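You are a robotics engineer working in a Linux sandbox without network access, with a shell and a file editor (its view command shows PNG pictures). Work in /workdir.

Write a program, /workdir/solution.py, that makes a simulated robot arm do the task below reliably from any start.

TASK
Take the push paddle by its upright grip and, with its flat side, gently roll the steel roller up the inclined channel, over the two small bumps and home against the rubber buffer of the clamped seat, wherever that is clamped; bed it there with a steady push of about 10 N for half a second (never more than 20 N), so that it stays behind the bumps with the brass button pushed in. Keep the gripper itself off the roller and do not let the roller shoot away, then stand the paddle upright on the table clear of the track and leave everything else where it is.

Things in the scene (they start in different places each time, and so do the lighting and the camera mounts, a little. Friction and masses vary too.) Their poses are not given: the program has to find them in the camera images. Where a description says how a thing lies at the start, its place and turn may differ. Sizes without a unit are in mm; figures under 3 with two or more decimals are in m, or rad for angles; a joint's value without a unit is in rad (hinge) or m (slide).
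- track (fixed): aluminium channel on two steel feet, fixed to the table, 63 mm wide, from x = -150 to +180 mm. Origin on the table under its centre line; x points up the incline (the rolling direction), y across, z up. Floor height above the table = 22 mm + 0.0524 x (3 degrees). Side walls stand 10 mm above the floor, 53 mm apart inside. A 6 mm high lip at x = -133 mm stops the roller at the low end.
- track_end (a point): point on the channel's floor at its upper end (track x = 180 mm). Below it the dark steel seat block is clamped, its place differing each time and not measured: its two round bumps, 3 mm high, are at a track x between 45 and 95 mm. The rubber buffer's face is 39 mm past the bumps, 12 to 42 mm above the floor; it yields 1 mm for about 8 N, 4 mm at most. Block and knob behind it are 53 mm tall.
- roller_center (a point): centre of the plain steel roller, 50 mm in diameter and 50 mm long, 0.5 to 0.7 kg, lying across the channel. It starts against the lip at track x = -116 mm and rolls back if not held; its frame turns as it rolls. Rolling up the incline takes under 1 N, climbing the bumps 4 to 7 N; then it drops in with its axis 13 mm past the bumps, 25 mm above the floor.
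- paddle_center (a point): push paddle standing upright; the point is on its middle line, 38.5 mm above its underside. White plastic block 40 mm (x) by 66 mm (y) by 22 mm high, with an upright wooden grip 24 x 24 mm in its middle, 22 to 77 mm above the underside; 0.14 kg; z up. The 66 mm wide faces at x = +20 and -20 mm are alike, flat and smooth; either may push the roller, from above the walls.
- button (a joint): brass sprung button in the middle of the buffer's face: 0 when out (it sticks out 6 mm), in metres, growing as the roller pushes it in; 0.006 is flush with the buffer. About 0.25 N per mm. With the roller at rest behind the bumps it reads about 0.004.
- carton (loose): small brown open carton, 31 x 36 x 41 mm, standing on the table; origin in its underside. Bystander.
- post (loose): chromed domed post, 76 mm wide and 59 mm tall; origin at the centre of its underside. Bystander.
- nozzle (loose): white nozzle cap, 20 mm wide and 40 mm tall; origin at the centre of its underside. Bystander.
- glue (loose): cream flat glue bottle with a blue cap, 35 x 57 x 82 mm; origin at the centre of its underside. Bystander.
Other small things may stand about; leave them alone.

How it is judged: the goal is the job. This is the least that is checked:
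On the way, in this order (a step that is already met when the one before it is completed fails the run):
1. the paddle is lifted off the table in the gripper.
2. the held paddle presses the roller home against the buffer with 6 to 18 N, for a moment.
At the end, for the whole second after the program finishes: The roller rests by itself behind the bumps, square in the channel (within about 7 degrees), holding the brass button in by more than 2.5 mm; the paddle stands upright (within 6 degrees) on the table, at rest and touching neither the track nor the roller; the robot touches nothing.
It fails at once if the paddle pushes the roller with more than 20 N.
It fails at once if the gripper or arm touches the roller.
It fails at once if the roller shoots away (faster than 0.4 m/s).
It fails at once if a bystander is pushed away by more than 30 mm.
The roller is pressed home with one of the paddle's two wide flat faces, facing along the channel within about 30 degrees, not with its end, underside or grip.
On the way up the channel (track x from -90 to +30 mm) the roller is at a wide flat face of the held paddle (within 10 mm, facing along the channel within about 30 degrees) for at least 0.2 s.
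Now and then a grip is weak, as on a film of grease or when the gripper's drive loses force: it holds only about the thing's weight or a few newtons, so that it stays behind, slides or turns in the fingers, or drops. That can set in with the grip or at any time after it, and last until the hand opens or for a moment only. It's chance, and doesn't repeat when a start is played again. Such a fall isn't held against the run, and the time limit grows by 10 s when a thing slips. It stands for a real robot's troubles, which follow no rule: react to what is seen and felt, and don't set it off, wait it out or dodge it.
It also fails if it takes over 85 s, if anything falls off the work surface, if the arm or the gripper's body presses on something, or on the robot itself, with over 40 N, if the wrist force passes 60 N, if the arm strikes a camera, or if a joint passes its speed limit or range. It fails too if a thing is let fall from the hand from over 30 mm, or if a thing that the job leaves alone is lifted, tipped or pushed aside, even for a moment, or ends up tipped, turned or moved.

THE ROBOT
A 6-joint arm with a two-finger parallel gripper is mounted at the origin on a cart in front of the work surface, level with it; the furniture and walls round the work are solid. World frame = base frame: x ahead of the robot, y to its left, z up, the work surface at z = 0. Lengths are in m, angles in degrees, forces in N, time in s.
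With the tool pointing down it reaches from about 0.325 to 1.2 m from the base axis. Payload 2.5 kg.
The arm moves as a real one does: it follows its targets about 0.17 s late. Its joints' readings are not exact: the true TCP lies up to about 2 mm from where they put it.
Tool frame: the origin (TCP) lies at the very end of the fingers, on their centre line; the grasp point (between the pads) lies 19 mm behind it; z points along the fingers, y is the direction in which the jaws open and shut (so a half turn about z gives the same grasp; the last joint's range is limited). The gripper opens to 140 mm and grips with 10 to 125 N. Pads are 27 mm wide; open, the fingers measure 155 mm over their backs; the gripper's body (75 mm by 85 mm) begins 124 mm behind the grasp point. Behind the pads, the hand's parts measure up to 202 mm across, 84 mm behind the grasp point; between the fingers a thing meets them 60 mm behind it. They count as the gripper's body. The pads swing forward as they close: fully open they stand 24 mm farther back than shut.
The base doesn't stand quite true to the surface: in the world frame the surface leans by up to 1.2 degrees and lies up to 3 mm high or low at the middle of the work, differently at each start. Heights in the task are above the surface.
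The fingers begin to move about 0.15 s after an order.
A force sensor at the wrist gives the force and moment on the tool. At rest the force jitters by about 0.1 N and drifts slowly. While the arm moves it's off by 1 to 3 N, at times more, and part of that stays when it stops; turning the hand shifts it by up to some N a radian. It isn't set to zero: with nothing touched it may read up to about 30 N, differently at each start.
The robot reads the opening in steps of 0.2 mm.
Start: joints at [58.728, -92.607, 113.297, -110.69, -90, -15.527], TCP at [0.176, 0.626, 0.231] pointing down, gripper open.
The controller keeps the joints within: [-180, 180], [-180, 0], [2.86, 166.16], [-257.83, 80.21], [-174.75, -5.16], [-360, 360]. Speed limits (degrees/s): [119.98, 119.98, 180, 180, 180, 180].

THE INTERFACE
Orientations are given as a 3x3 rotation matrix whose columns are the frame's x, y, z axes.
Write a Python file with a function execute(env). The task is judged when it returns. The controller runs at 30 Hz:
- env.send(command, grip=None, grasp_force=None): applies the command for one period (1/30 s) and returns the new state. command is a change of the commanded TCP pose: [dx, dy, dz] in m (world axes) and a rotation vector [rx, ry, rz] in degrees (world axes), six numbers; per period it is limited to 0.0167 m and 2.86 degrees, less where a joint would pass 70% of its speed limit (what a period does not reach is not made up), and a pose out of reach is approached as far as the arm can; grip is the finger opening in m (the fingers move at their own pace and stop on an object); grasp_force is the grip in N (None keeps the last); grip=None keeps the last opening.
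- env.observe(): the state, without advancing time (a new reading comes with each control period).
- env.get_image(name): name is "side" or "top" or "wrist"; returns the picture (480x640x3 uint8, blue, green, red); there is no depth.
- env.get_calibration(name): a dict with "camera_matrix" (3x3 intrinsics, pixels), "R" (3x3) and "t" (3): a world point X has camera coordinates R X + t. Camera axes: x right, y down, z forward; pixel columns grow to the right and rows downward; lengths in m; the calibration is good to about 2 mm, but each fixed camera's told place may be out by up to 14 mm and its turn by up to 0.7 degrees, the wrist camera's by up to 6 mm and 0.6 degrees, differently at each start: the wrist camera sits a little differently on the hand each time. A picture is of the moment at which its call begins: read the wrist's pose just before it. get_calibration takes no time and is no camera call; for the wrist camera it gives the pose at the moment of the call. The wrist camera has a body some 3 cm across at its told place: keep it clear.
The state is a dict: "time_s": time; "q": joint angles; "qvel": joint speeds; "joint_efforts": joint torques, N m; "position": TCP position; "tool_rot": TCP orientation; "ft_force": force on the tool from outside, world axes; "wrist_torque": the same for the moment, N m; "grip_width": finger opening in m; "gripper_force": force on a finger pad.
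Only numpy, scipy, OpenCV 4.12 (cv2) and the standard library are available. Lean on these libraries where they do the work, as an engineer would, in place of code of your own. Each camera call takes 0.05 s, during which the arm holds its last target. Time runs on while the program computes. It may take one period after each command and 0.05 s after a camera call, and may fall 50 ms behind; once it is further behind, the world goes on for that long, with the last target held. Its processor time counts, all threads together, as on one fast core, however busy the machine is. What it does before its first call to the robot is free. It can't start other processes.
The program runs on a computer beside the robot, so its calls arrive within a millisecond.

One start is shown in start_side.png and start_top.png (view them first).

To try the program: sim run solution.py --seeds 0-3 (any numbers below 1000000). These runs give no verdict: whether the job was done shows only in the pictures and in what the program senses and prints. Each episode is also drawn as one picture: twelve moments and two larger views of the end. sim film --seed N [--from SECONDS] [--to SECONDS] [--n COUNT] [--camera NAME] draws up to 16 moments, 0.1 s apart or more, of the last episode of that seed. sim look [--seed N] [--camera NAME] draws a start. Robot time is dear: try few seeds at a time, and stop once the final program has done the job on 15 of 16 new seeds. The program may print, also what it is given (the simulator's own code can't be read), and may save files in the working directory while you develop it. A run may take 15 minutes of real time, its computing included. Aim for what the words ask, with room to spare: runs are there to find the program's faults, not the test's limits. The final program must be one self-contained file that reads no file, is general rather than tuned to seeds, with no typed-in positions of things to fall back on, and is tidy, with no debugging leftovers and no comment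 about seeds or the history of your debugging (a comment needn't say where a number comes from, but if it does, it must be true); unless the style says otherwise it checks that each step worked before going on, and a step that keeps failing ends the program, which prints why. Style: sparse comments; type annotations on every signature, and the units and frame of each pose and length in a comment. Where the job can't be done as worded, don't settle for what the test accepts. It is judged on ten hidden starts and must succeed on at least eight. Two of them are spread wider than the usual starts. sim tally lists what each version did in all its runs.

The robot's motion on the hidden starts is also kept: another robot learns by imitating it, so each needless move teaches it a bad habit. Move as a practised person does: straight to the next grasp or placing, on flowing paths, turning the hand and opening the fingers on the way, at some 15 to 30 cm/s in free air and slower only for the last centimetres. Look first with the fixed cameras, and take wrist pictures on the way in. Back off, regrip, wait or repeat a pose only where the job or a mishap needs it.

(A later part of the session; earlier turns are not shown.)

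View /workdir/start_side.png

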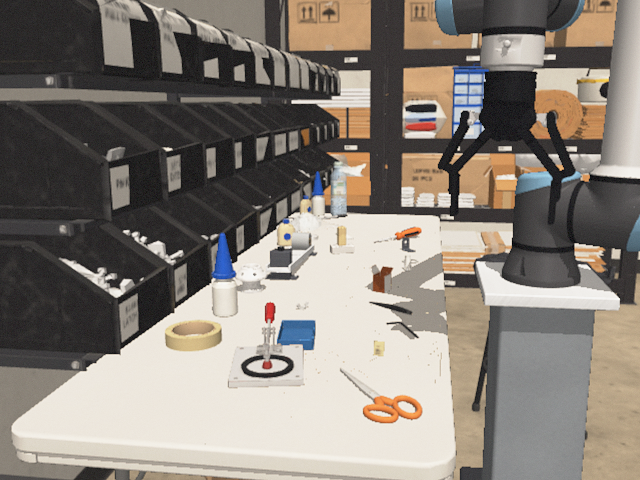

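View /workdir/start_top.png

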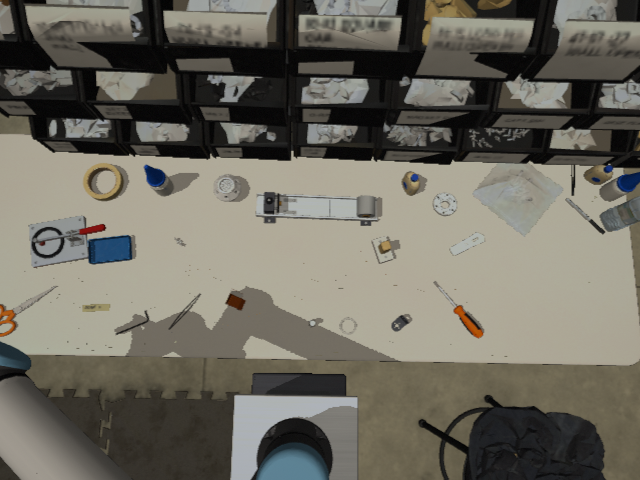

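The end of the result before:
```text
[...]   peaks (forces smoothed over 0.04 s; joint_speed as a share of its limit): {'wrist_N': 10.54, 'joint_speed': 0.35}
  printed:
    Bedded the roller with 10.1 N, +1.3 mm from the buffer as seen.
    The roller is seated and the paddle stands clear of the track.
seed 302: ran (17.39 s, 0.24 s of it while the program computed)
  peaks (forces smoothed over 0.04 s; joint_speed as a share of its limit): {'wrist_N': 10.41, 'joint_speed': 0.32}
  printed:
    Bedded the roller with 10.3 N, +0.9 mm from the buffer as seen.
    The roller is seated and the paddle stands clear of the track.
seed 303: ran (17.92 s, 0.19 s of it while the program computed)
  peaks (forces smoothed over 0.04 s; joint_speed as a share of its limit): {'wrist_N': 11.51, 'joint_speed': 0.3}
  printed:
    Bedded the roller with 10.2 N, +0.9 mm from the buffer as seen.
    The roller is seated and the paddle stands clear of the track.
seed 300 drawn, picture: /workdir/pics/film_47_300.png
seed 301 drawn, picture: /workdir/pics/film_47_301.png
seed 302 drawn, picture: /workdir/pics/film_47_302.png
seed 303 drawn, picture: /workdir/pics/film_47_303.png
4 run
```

```bash
cd /workdir && cat > ends.py <<'E'
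import sys,cv2,glob,numpy as np,os
ims=[]
for s in sys.argv[1:]:
    f=max(glob.glob(f'pics/film_*_{s}.png'),key=os.path.getmtime);im=cv2.imread(f)[675:].copy();cv2.putText(im,s,(520,30),0,.9,(0,0,255),2);ims.append(im)
cv2.imwrite('a.png',np.vstack(ims))
E
python3 ends.py 300 301 302 303
```

View /workdir/a.png

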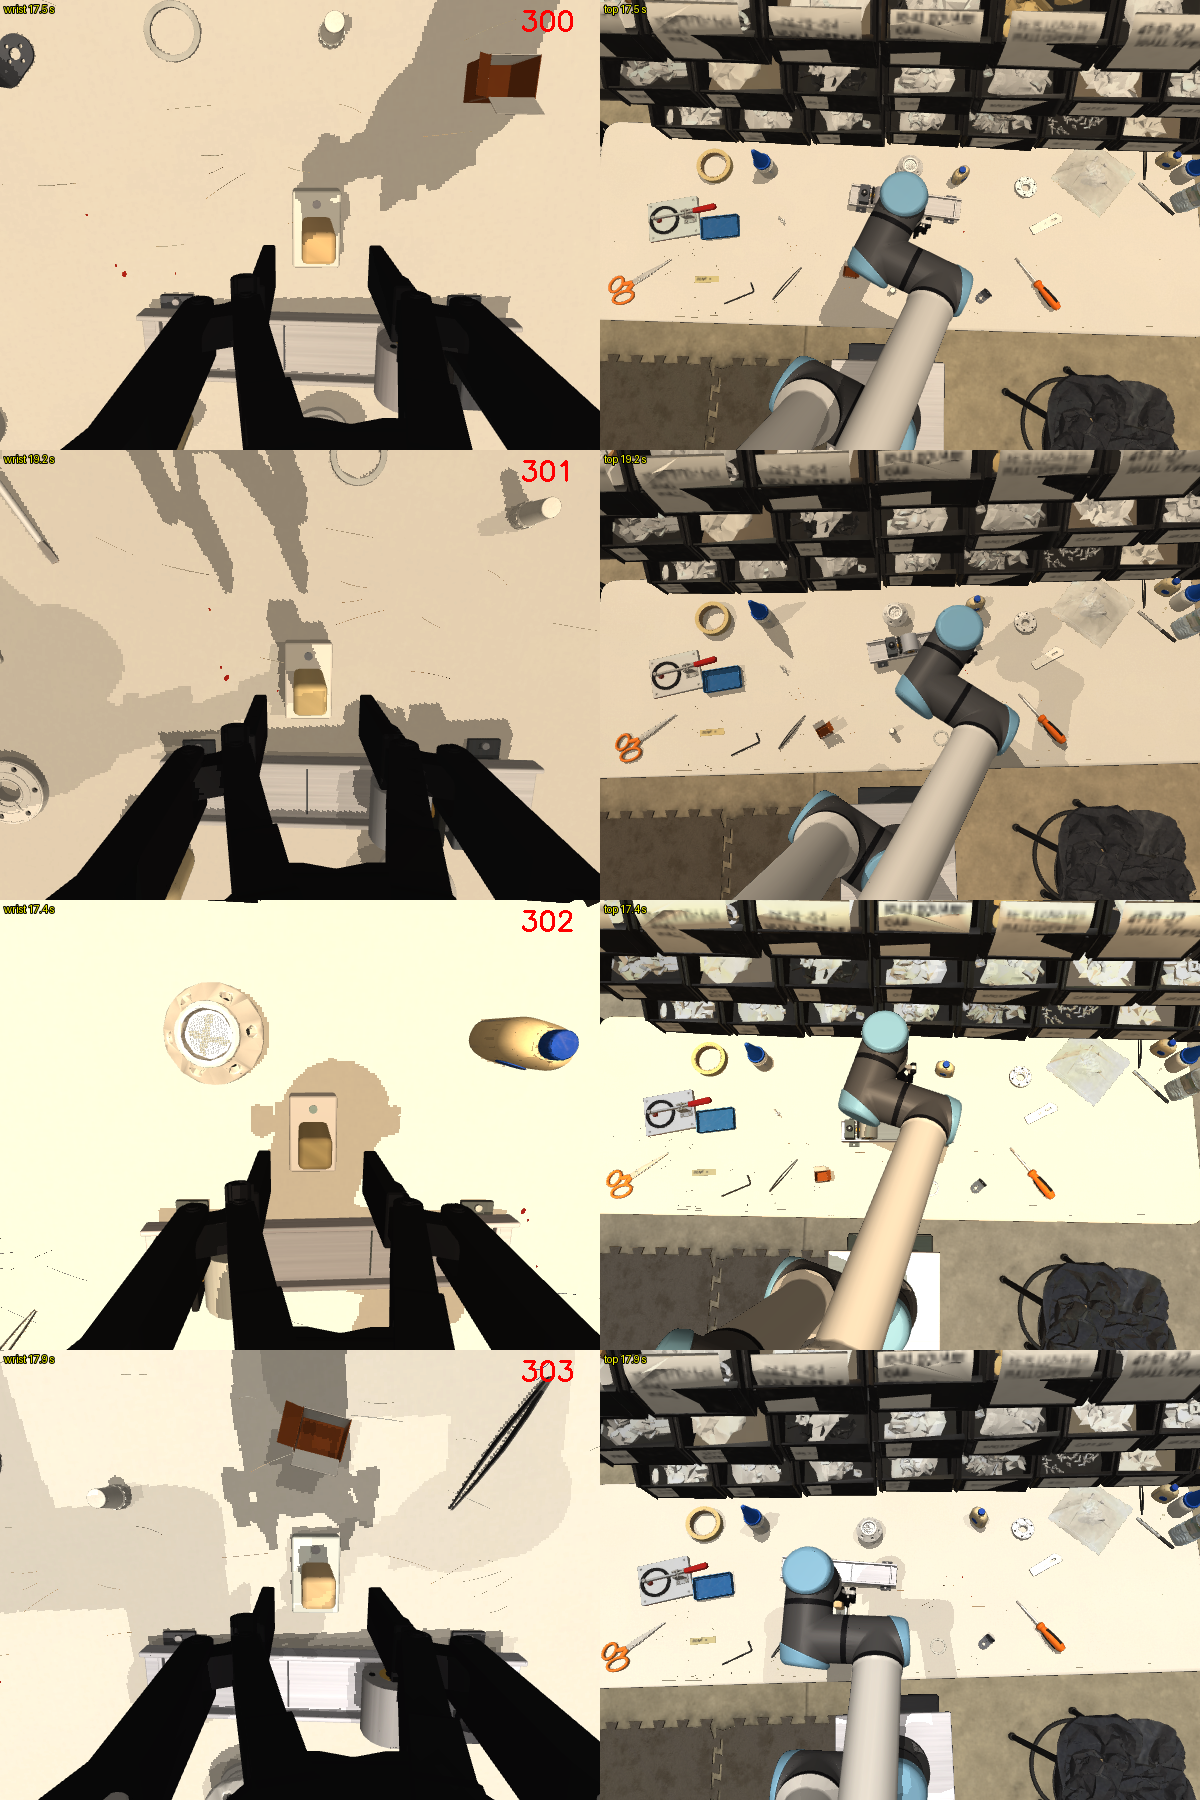

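```bash
cd /workdir && sim run solution.py --seeds 304-307 | grep -v drawn; sim tally | tail -2; python3 ends.py 304 305 306 307
```

View /workdir/a.png

```text
seed 304: ran (18.87 s, 0.32 s of it while the program computed)
  peaks (forces smoothed over 0.04 s; joint_speed as a share of its limit): {'wrist_N': 10.22, 'joint_speed': 0.41}
  printed:
    Bedded the roller with 10.2 N, +0.4 mm from the buffer as seen.
    The roller is seated and the paddle stands clear of the track.
seed 305: ran (17.15 s, 0.25 s of it while the program computed)
  peaks (forces smoothed over 0.04 s; joint_speed as a share of its limit): {'wrist_N': 10.56, 'joint_speed': 0.36}
  printed:
    Bedded the roller with 10.3 N, +0.8 mm from the buffer as seen.
    The roller is seated and the paddle stands clear of the track.
seed 306: ran (21.17 s, 0.42 s of it while the program computed)
  peaks (forces smoothed over 0.04 s; joint_speed as a share of its limit): {'wrist_N': 21.55, 'joint_speed': 0.33}
  printed:
    At 6.6 s the grip gave way; taking hold afresh.
    Bedded the roller with 10.2 N, +1.3 mm from the buffer as seen.
    The roller is seated and the paddle stands clear of the track.
seed 307: ran (18.92 s, 0.24 s of it while the program computed)
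  peaks (forces smoothed over 0.04 s; joint_speed as a share of its limit): {'wrist_N': 10.52, 'joint_speed': 0.34}
  printed:
    Bedded the roller with 10.1 N, +0.7 mm from the buffer as seen.
    The roller is seated and the paddle stands clear of the track.
4 run
version 13, dev.py: 3 runs, on seeds 52,400-401; peak wrist force 19 N, highest fall 72 mm, largest shift of a thing to be left alone 0 mm
version 14, solution.py as it stands: 8 runs, on seeds 300-307; peak wrist force 22 N, highest fall 0 mm, largest shift of a thing to be left alone 0 mm
```

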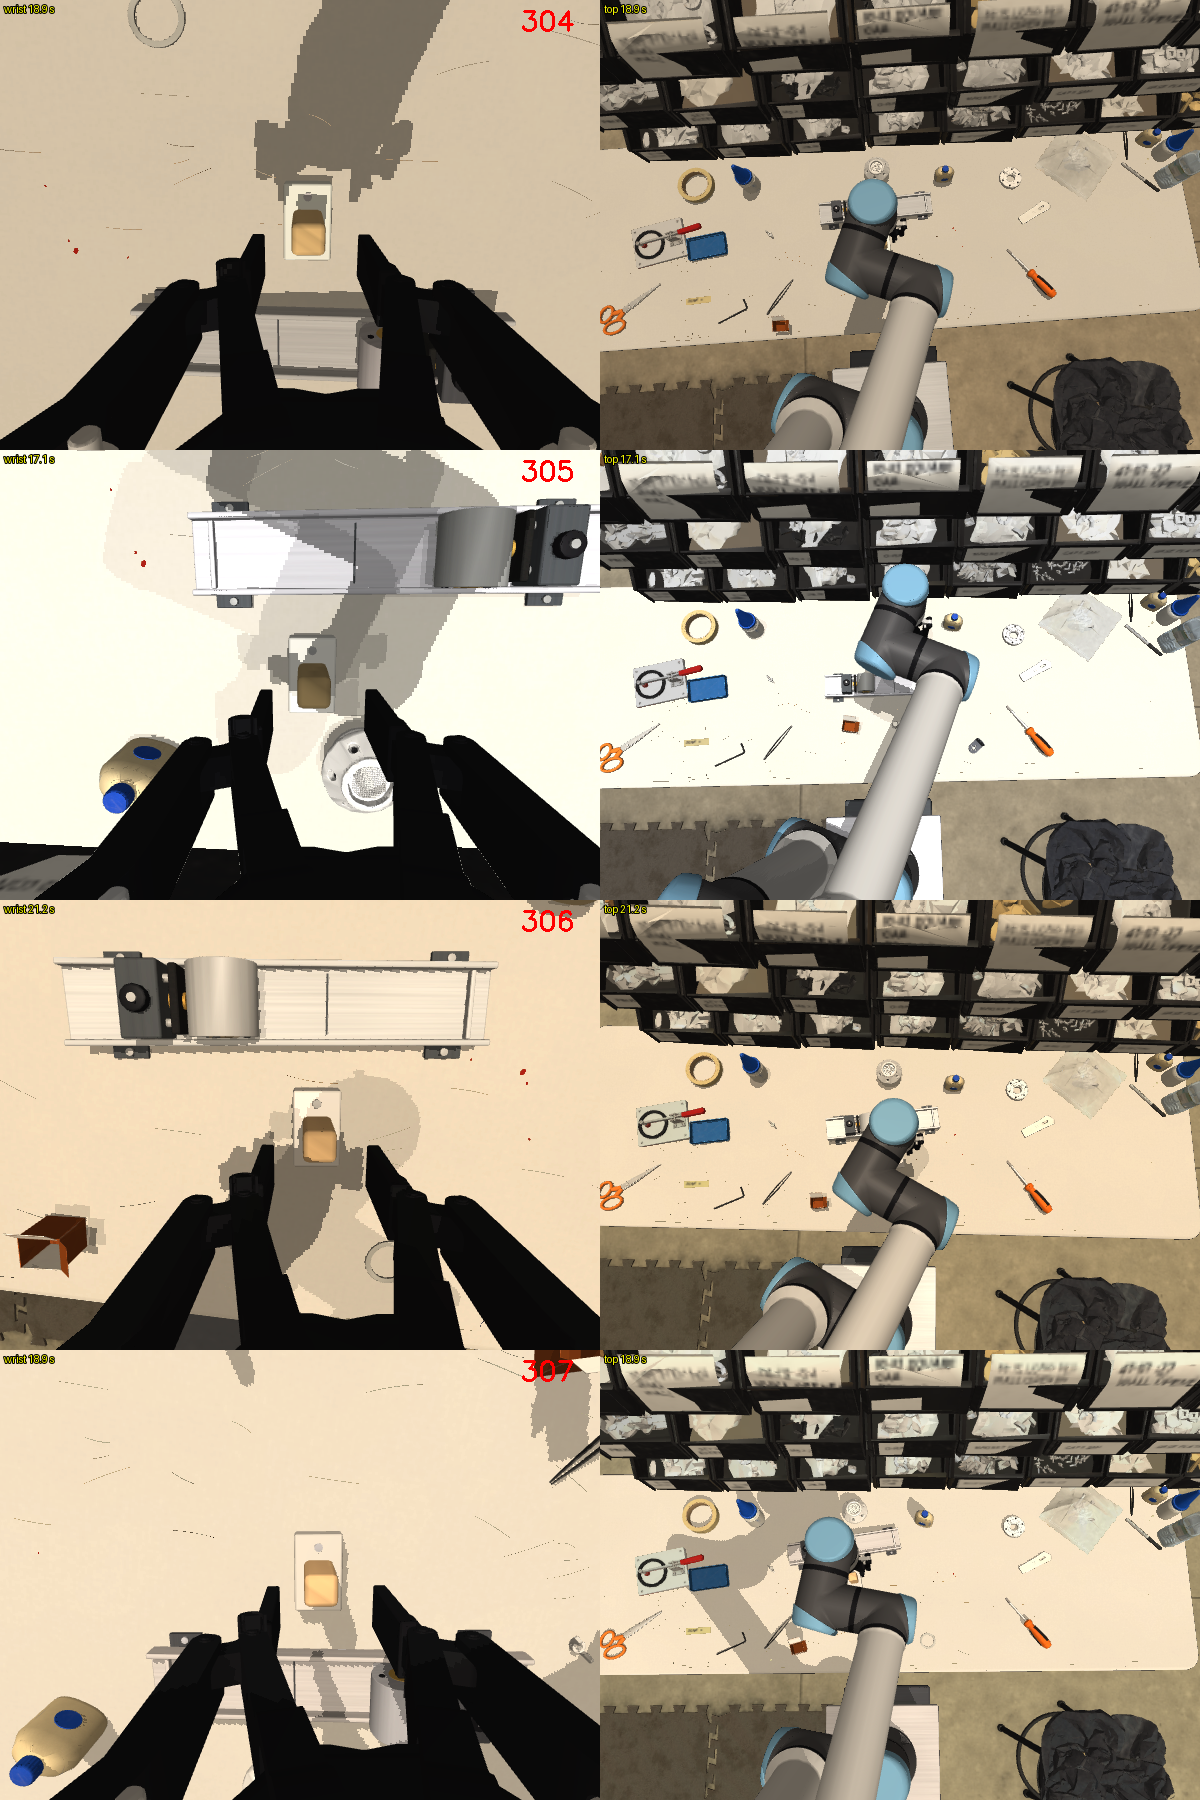

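```bash
cd /workdir && sim film --seed 306 --from 6.0 --to 10.5 --n 16 --camera wrist
```

```text
picture: /workdir/pics/part_8_306.png
```

View /workdir/pics/part_8_306.png

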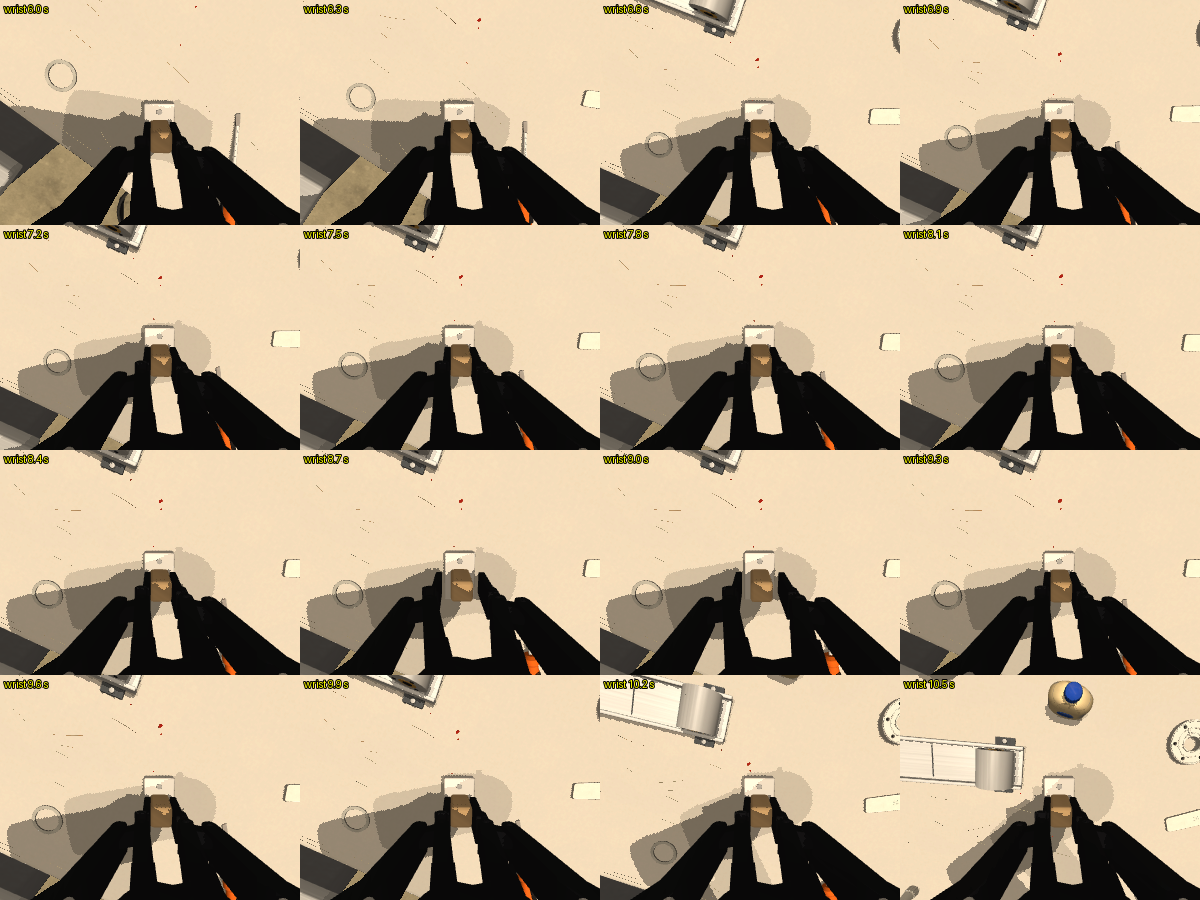

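```bash
cd /workdir && sim run solution.py --seeds 308-311 | grep -v drawn; python3 ends.py 308 309 310 311; cp a.png b.png; sim run solution.py --seeds 312-315 | grep -v drawn; sim tally | tail -1; python3 ends.py 312 313 314 315
```

View /workdir/b.png

View /workdir/a.png

```text
seed 308: ran (18.04 s, 0.19 s of it while the program computed)
  peaks (forces smoothed over 0.04 s; joint_speed as a share of its limit): {'wrist_N': 9.89, 'joint_speed': 0.41}
  printed:
    Bedded the roller with 10.1 N, +1.1 mm from the buffer as seen.
    The roller is seated and the paddle stands clear of the track.
seed 309: ran (18.36 s, 0.12 s of it while the program computed)
  peaks (forces smoothed over 0.04 s; joint_speed as a share of its limit): {'wrist_N': 10.87, 'joint_speed': 0.41}
  printed:
    Bedded the roller with 10.4 N, +1.3 mm from the buffer as seen.
    The roller is seated and the paddle stands clear of the track.
seed 310: ran (18.52 s, 0.28 s of it while the program computed)
  peaks (forces smoothed over 0.04 s; joint_speed as a share of its limit): {'wrist_N': 10.47, 'joint_speed': 0.46}
  printed:
    Bedded the roller with 10.3 N, +1.4 mm from the buffer as seen.
    The roller is seated and the paddle stands clear of the track.
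seed 311: ran (19.01 s, 0.14 s of it while the program computed)
  peaks (forces smoothed over 0.04 s; joint_speed as a share of its limit): {'wrist_N': 10.56, 'joint_speed': 0.41}
  printed:
    Bedded the roller with 10.1 N, +0.4 mm from the buffer as seen.
    The roller is seated and the paddle stands clear of the track.
4 run
seed 312: ran (18.14 s, 0.26 s of it while the program computed)
  peaks (forces smoothed over 0.04 s; joint_speed as a share of its limit): {'wrist_N': 10.59, 'joint_speed': 0.32}
  printed:
    Bedded the roller with 10.2 N, +0.6 mm from the buffer as seen.
    The roller is seated and the paddle stands clear of the track.
seed 313: ran (17.97 s, 0.36 s of it while the program computed)
  peaks (forces smoothed over 0.04 s; joint_speed as a share of its limit): {'wrist_N': 10.47, 'joint_speed': 0.44}
  printed:
    Bedded the roller with 10.3 N, +0.3 mm from the buffer as seen.
    The roller is seated and the paddle stands clear of the track.
seed 314: ran (18.87 s, 0.57 s of it while the program computed)
  peaks (forces smoothed over 0.04 s; joint_speed as a share of its limit): {'wrist_N': 10.47, 'joint_speed': 0.34}
  printed:
    Bedded the roller with 10.2 N, +0.9 mm from the buffer as seen.
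    The roller is seated and the paddle stands clear of the track.
seed 315: ran (18.69 s, 0.29 s of it while the program computed)
  peaks (forces smoothed over 0.04 s; joint_speed as a share of its limit): {'wrist_N': 11.66, 'joint_speed': 0.31}
  printed:
    Bedded the roller with 10.3 N, +1.5 mm from the buffer as seen.
    The roller is seated and the paddle stands clear of the track.
4 run
version 14, solution.py as it stands: 16 runs, on seeds 300-315; peak wrist force 22 N, highest fall 0 mm, largest shift of a thing to be left alone 0 mm
```

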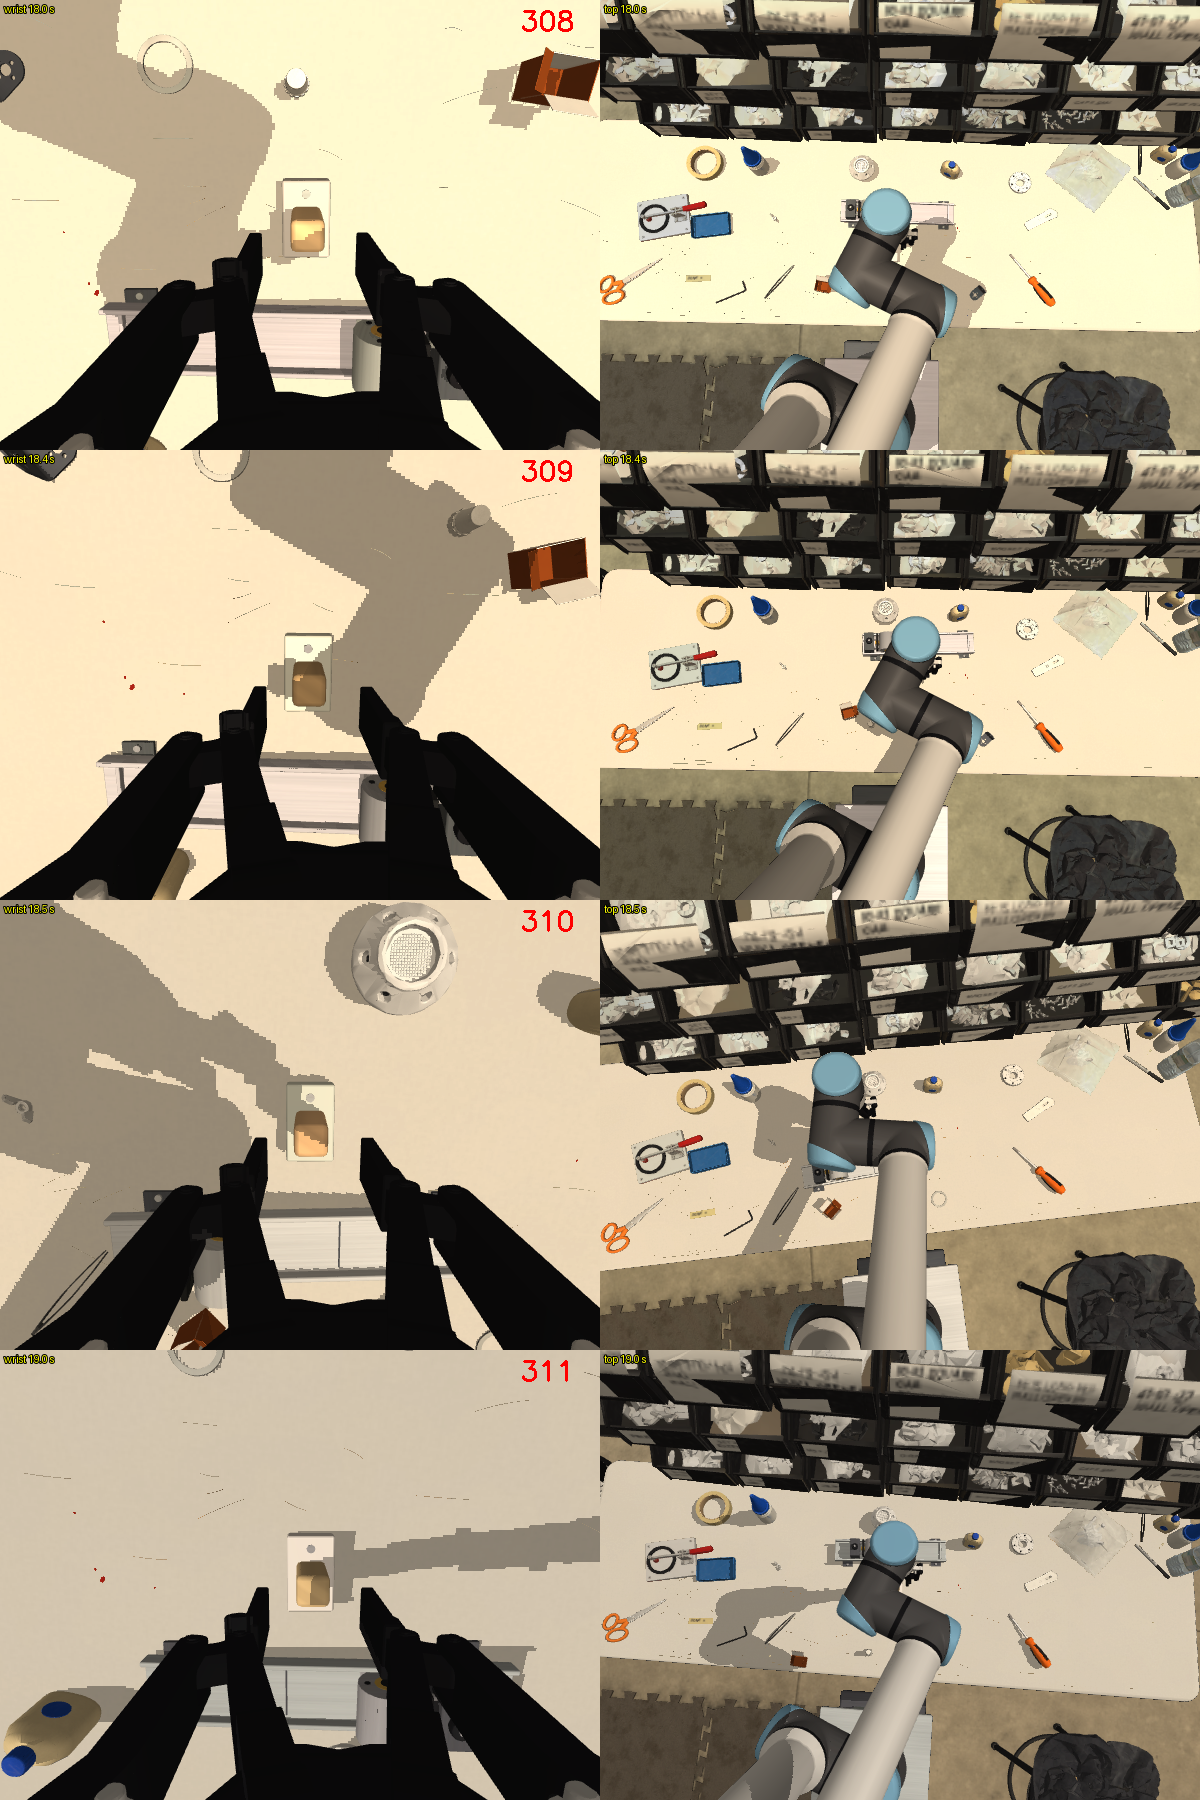

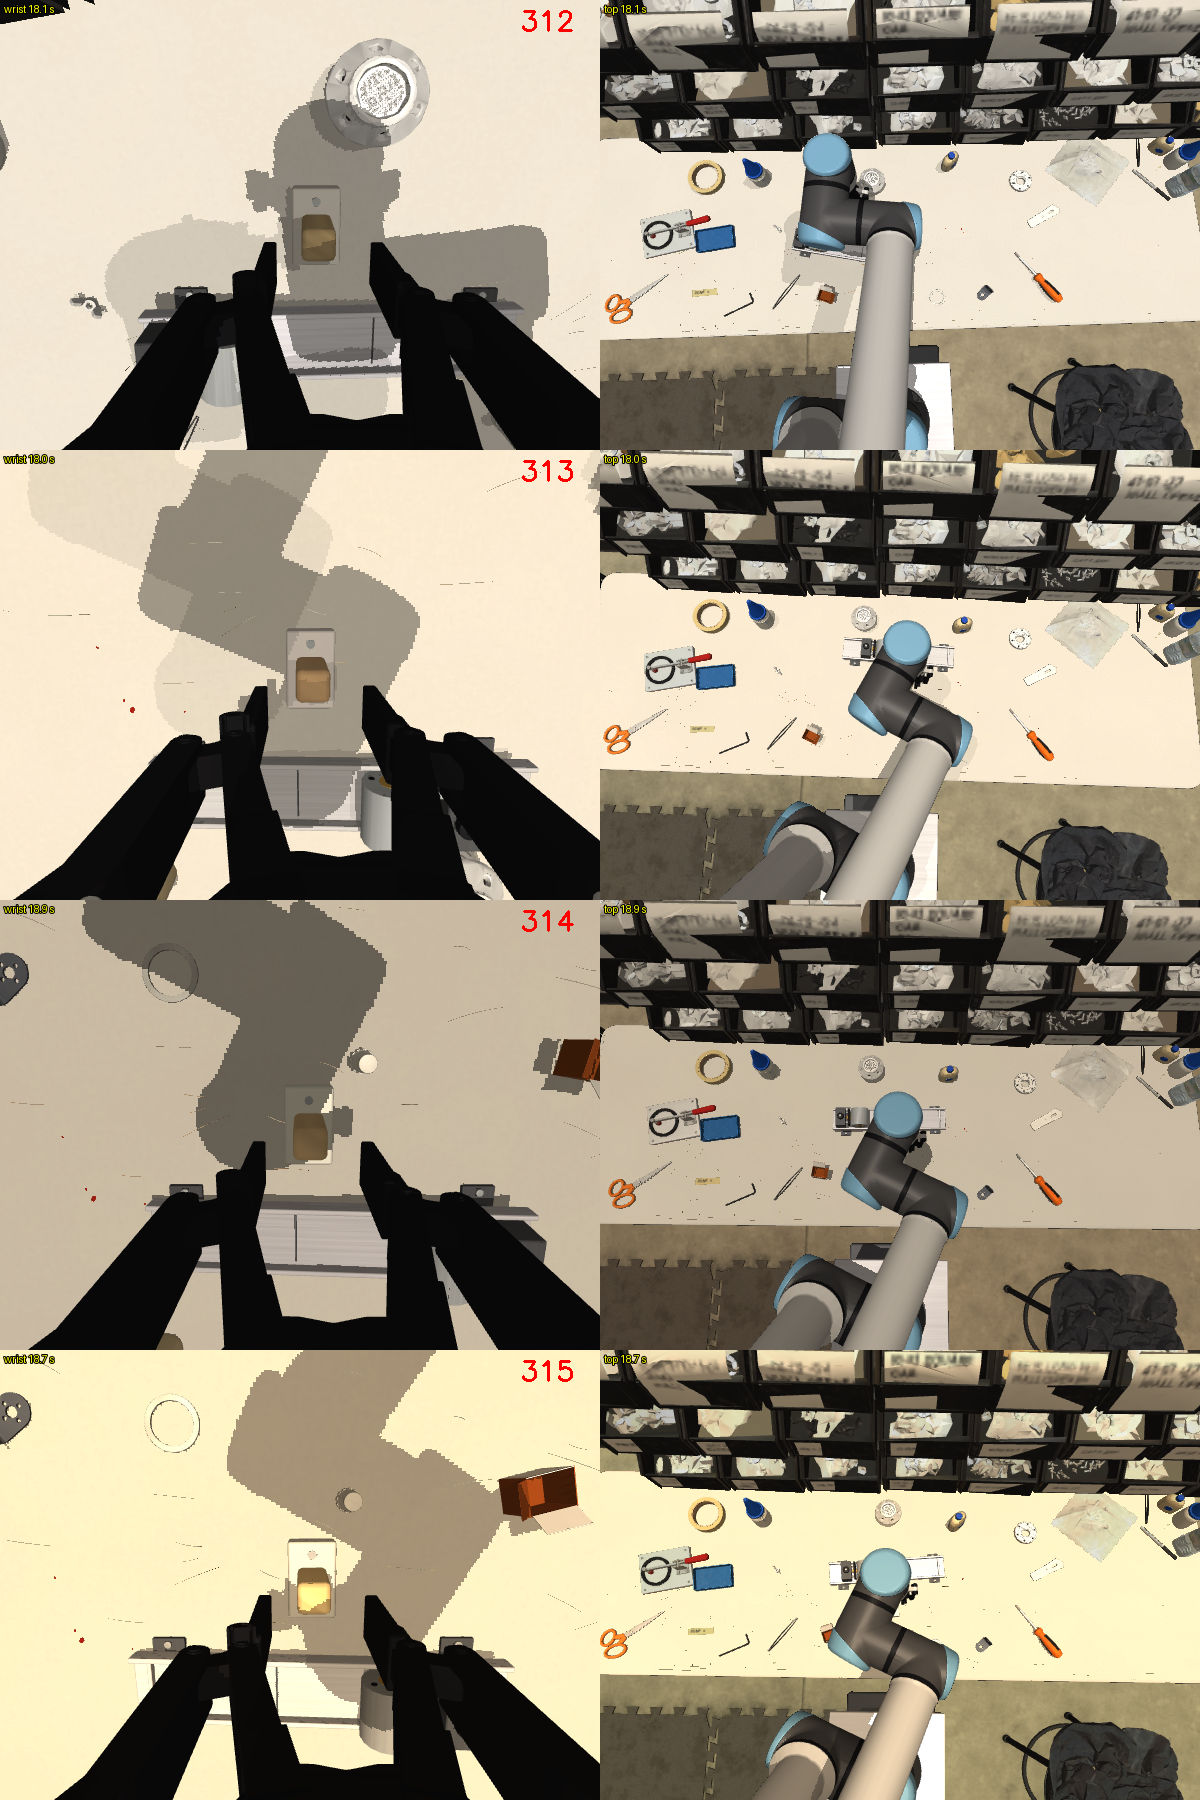

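```bash
cd /workdir && grep -nEi 'seed|debug|LOG\(|open\(|pickle|todo|imwrite' solution.py; grep -n '^import\|^from' solution.py; grep -n 'print(' solution.py; wc -l solution.py; sim tally | tail -1
```

```text
148:LOG_SCALE = np.log(np.arange(256, dtype=np.float32) + 20)
493:    value = np.log(view.image.max(axis=2).astype(np.float32) + 12)
559:        ratio = np.log((plan + np.float32(20)) / (cv2.medianBlur(plan, 61) + np.float32(20)))
562:        grey = np.log(plan.mean(axis=2, dtype=np.float32) + 20)
13:from collections.abc import Callable, Sequence
14:from dataclasses import dataclass
15:from functools import cached_property
16:from typing import Any
18:import cv2
19:import numpy as np
20:from scipy.ndimage import uniform_filter1d
21:from scipy.signal import find_peaks
22:from scipy.spatial.transform import Rotation
1124:        print(f"Bedded the roller with {push:.1f} N, {1000 * beyond:+.1f} mm from the buffer as seen.")
1324:            print("The paddle is held crooked; standing it on the table.")
1343:                print(f"At {self.arm.time:.1f} s {slip}; taking hold afresh.")
1347:                print("The roller is seated and the paddle stands clear of the track.")
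1357:        print(f"Gave up: {failure}.")
1357 solution.py
version 14, solution.py as it stands: 16 runs, on seeds 300-315; peak wrist force 22 N, highest fall 0 mm, largest shift of a thing to be left alone 0 mm
```

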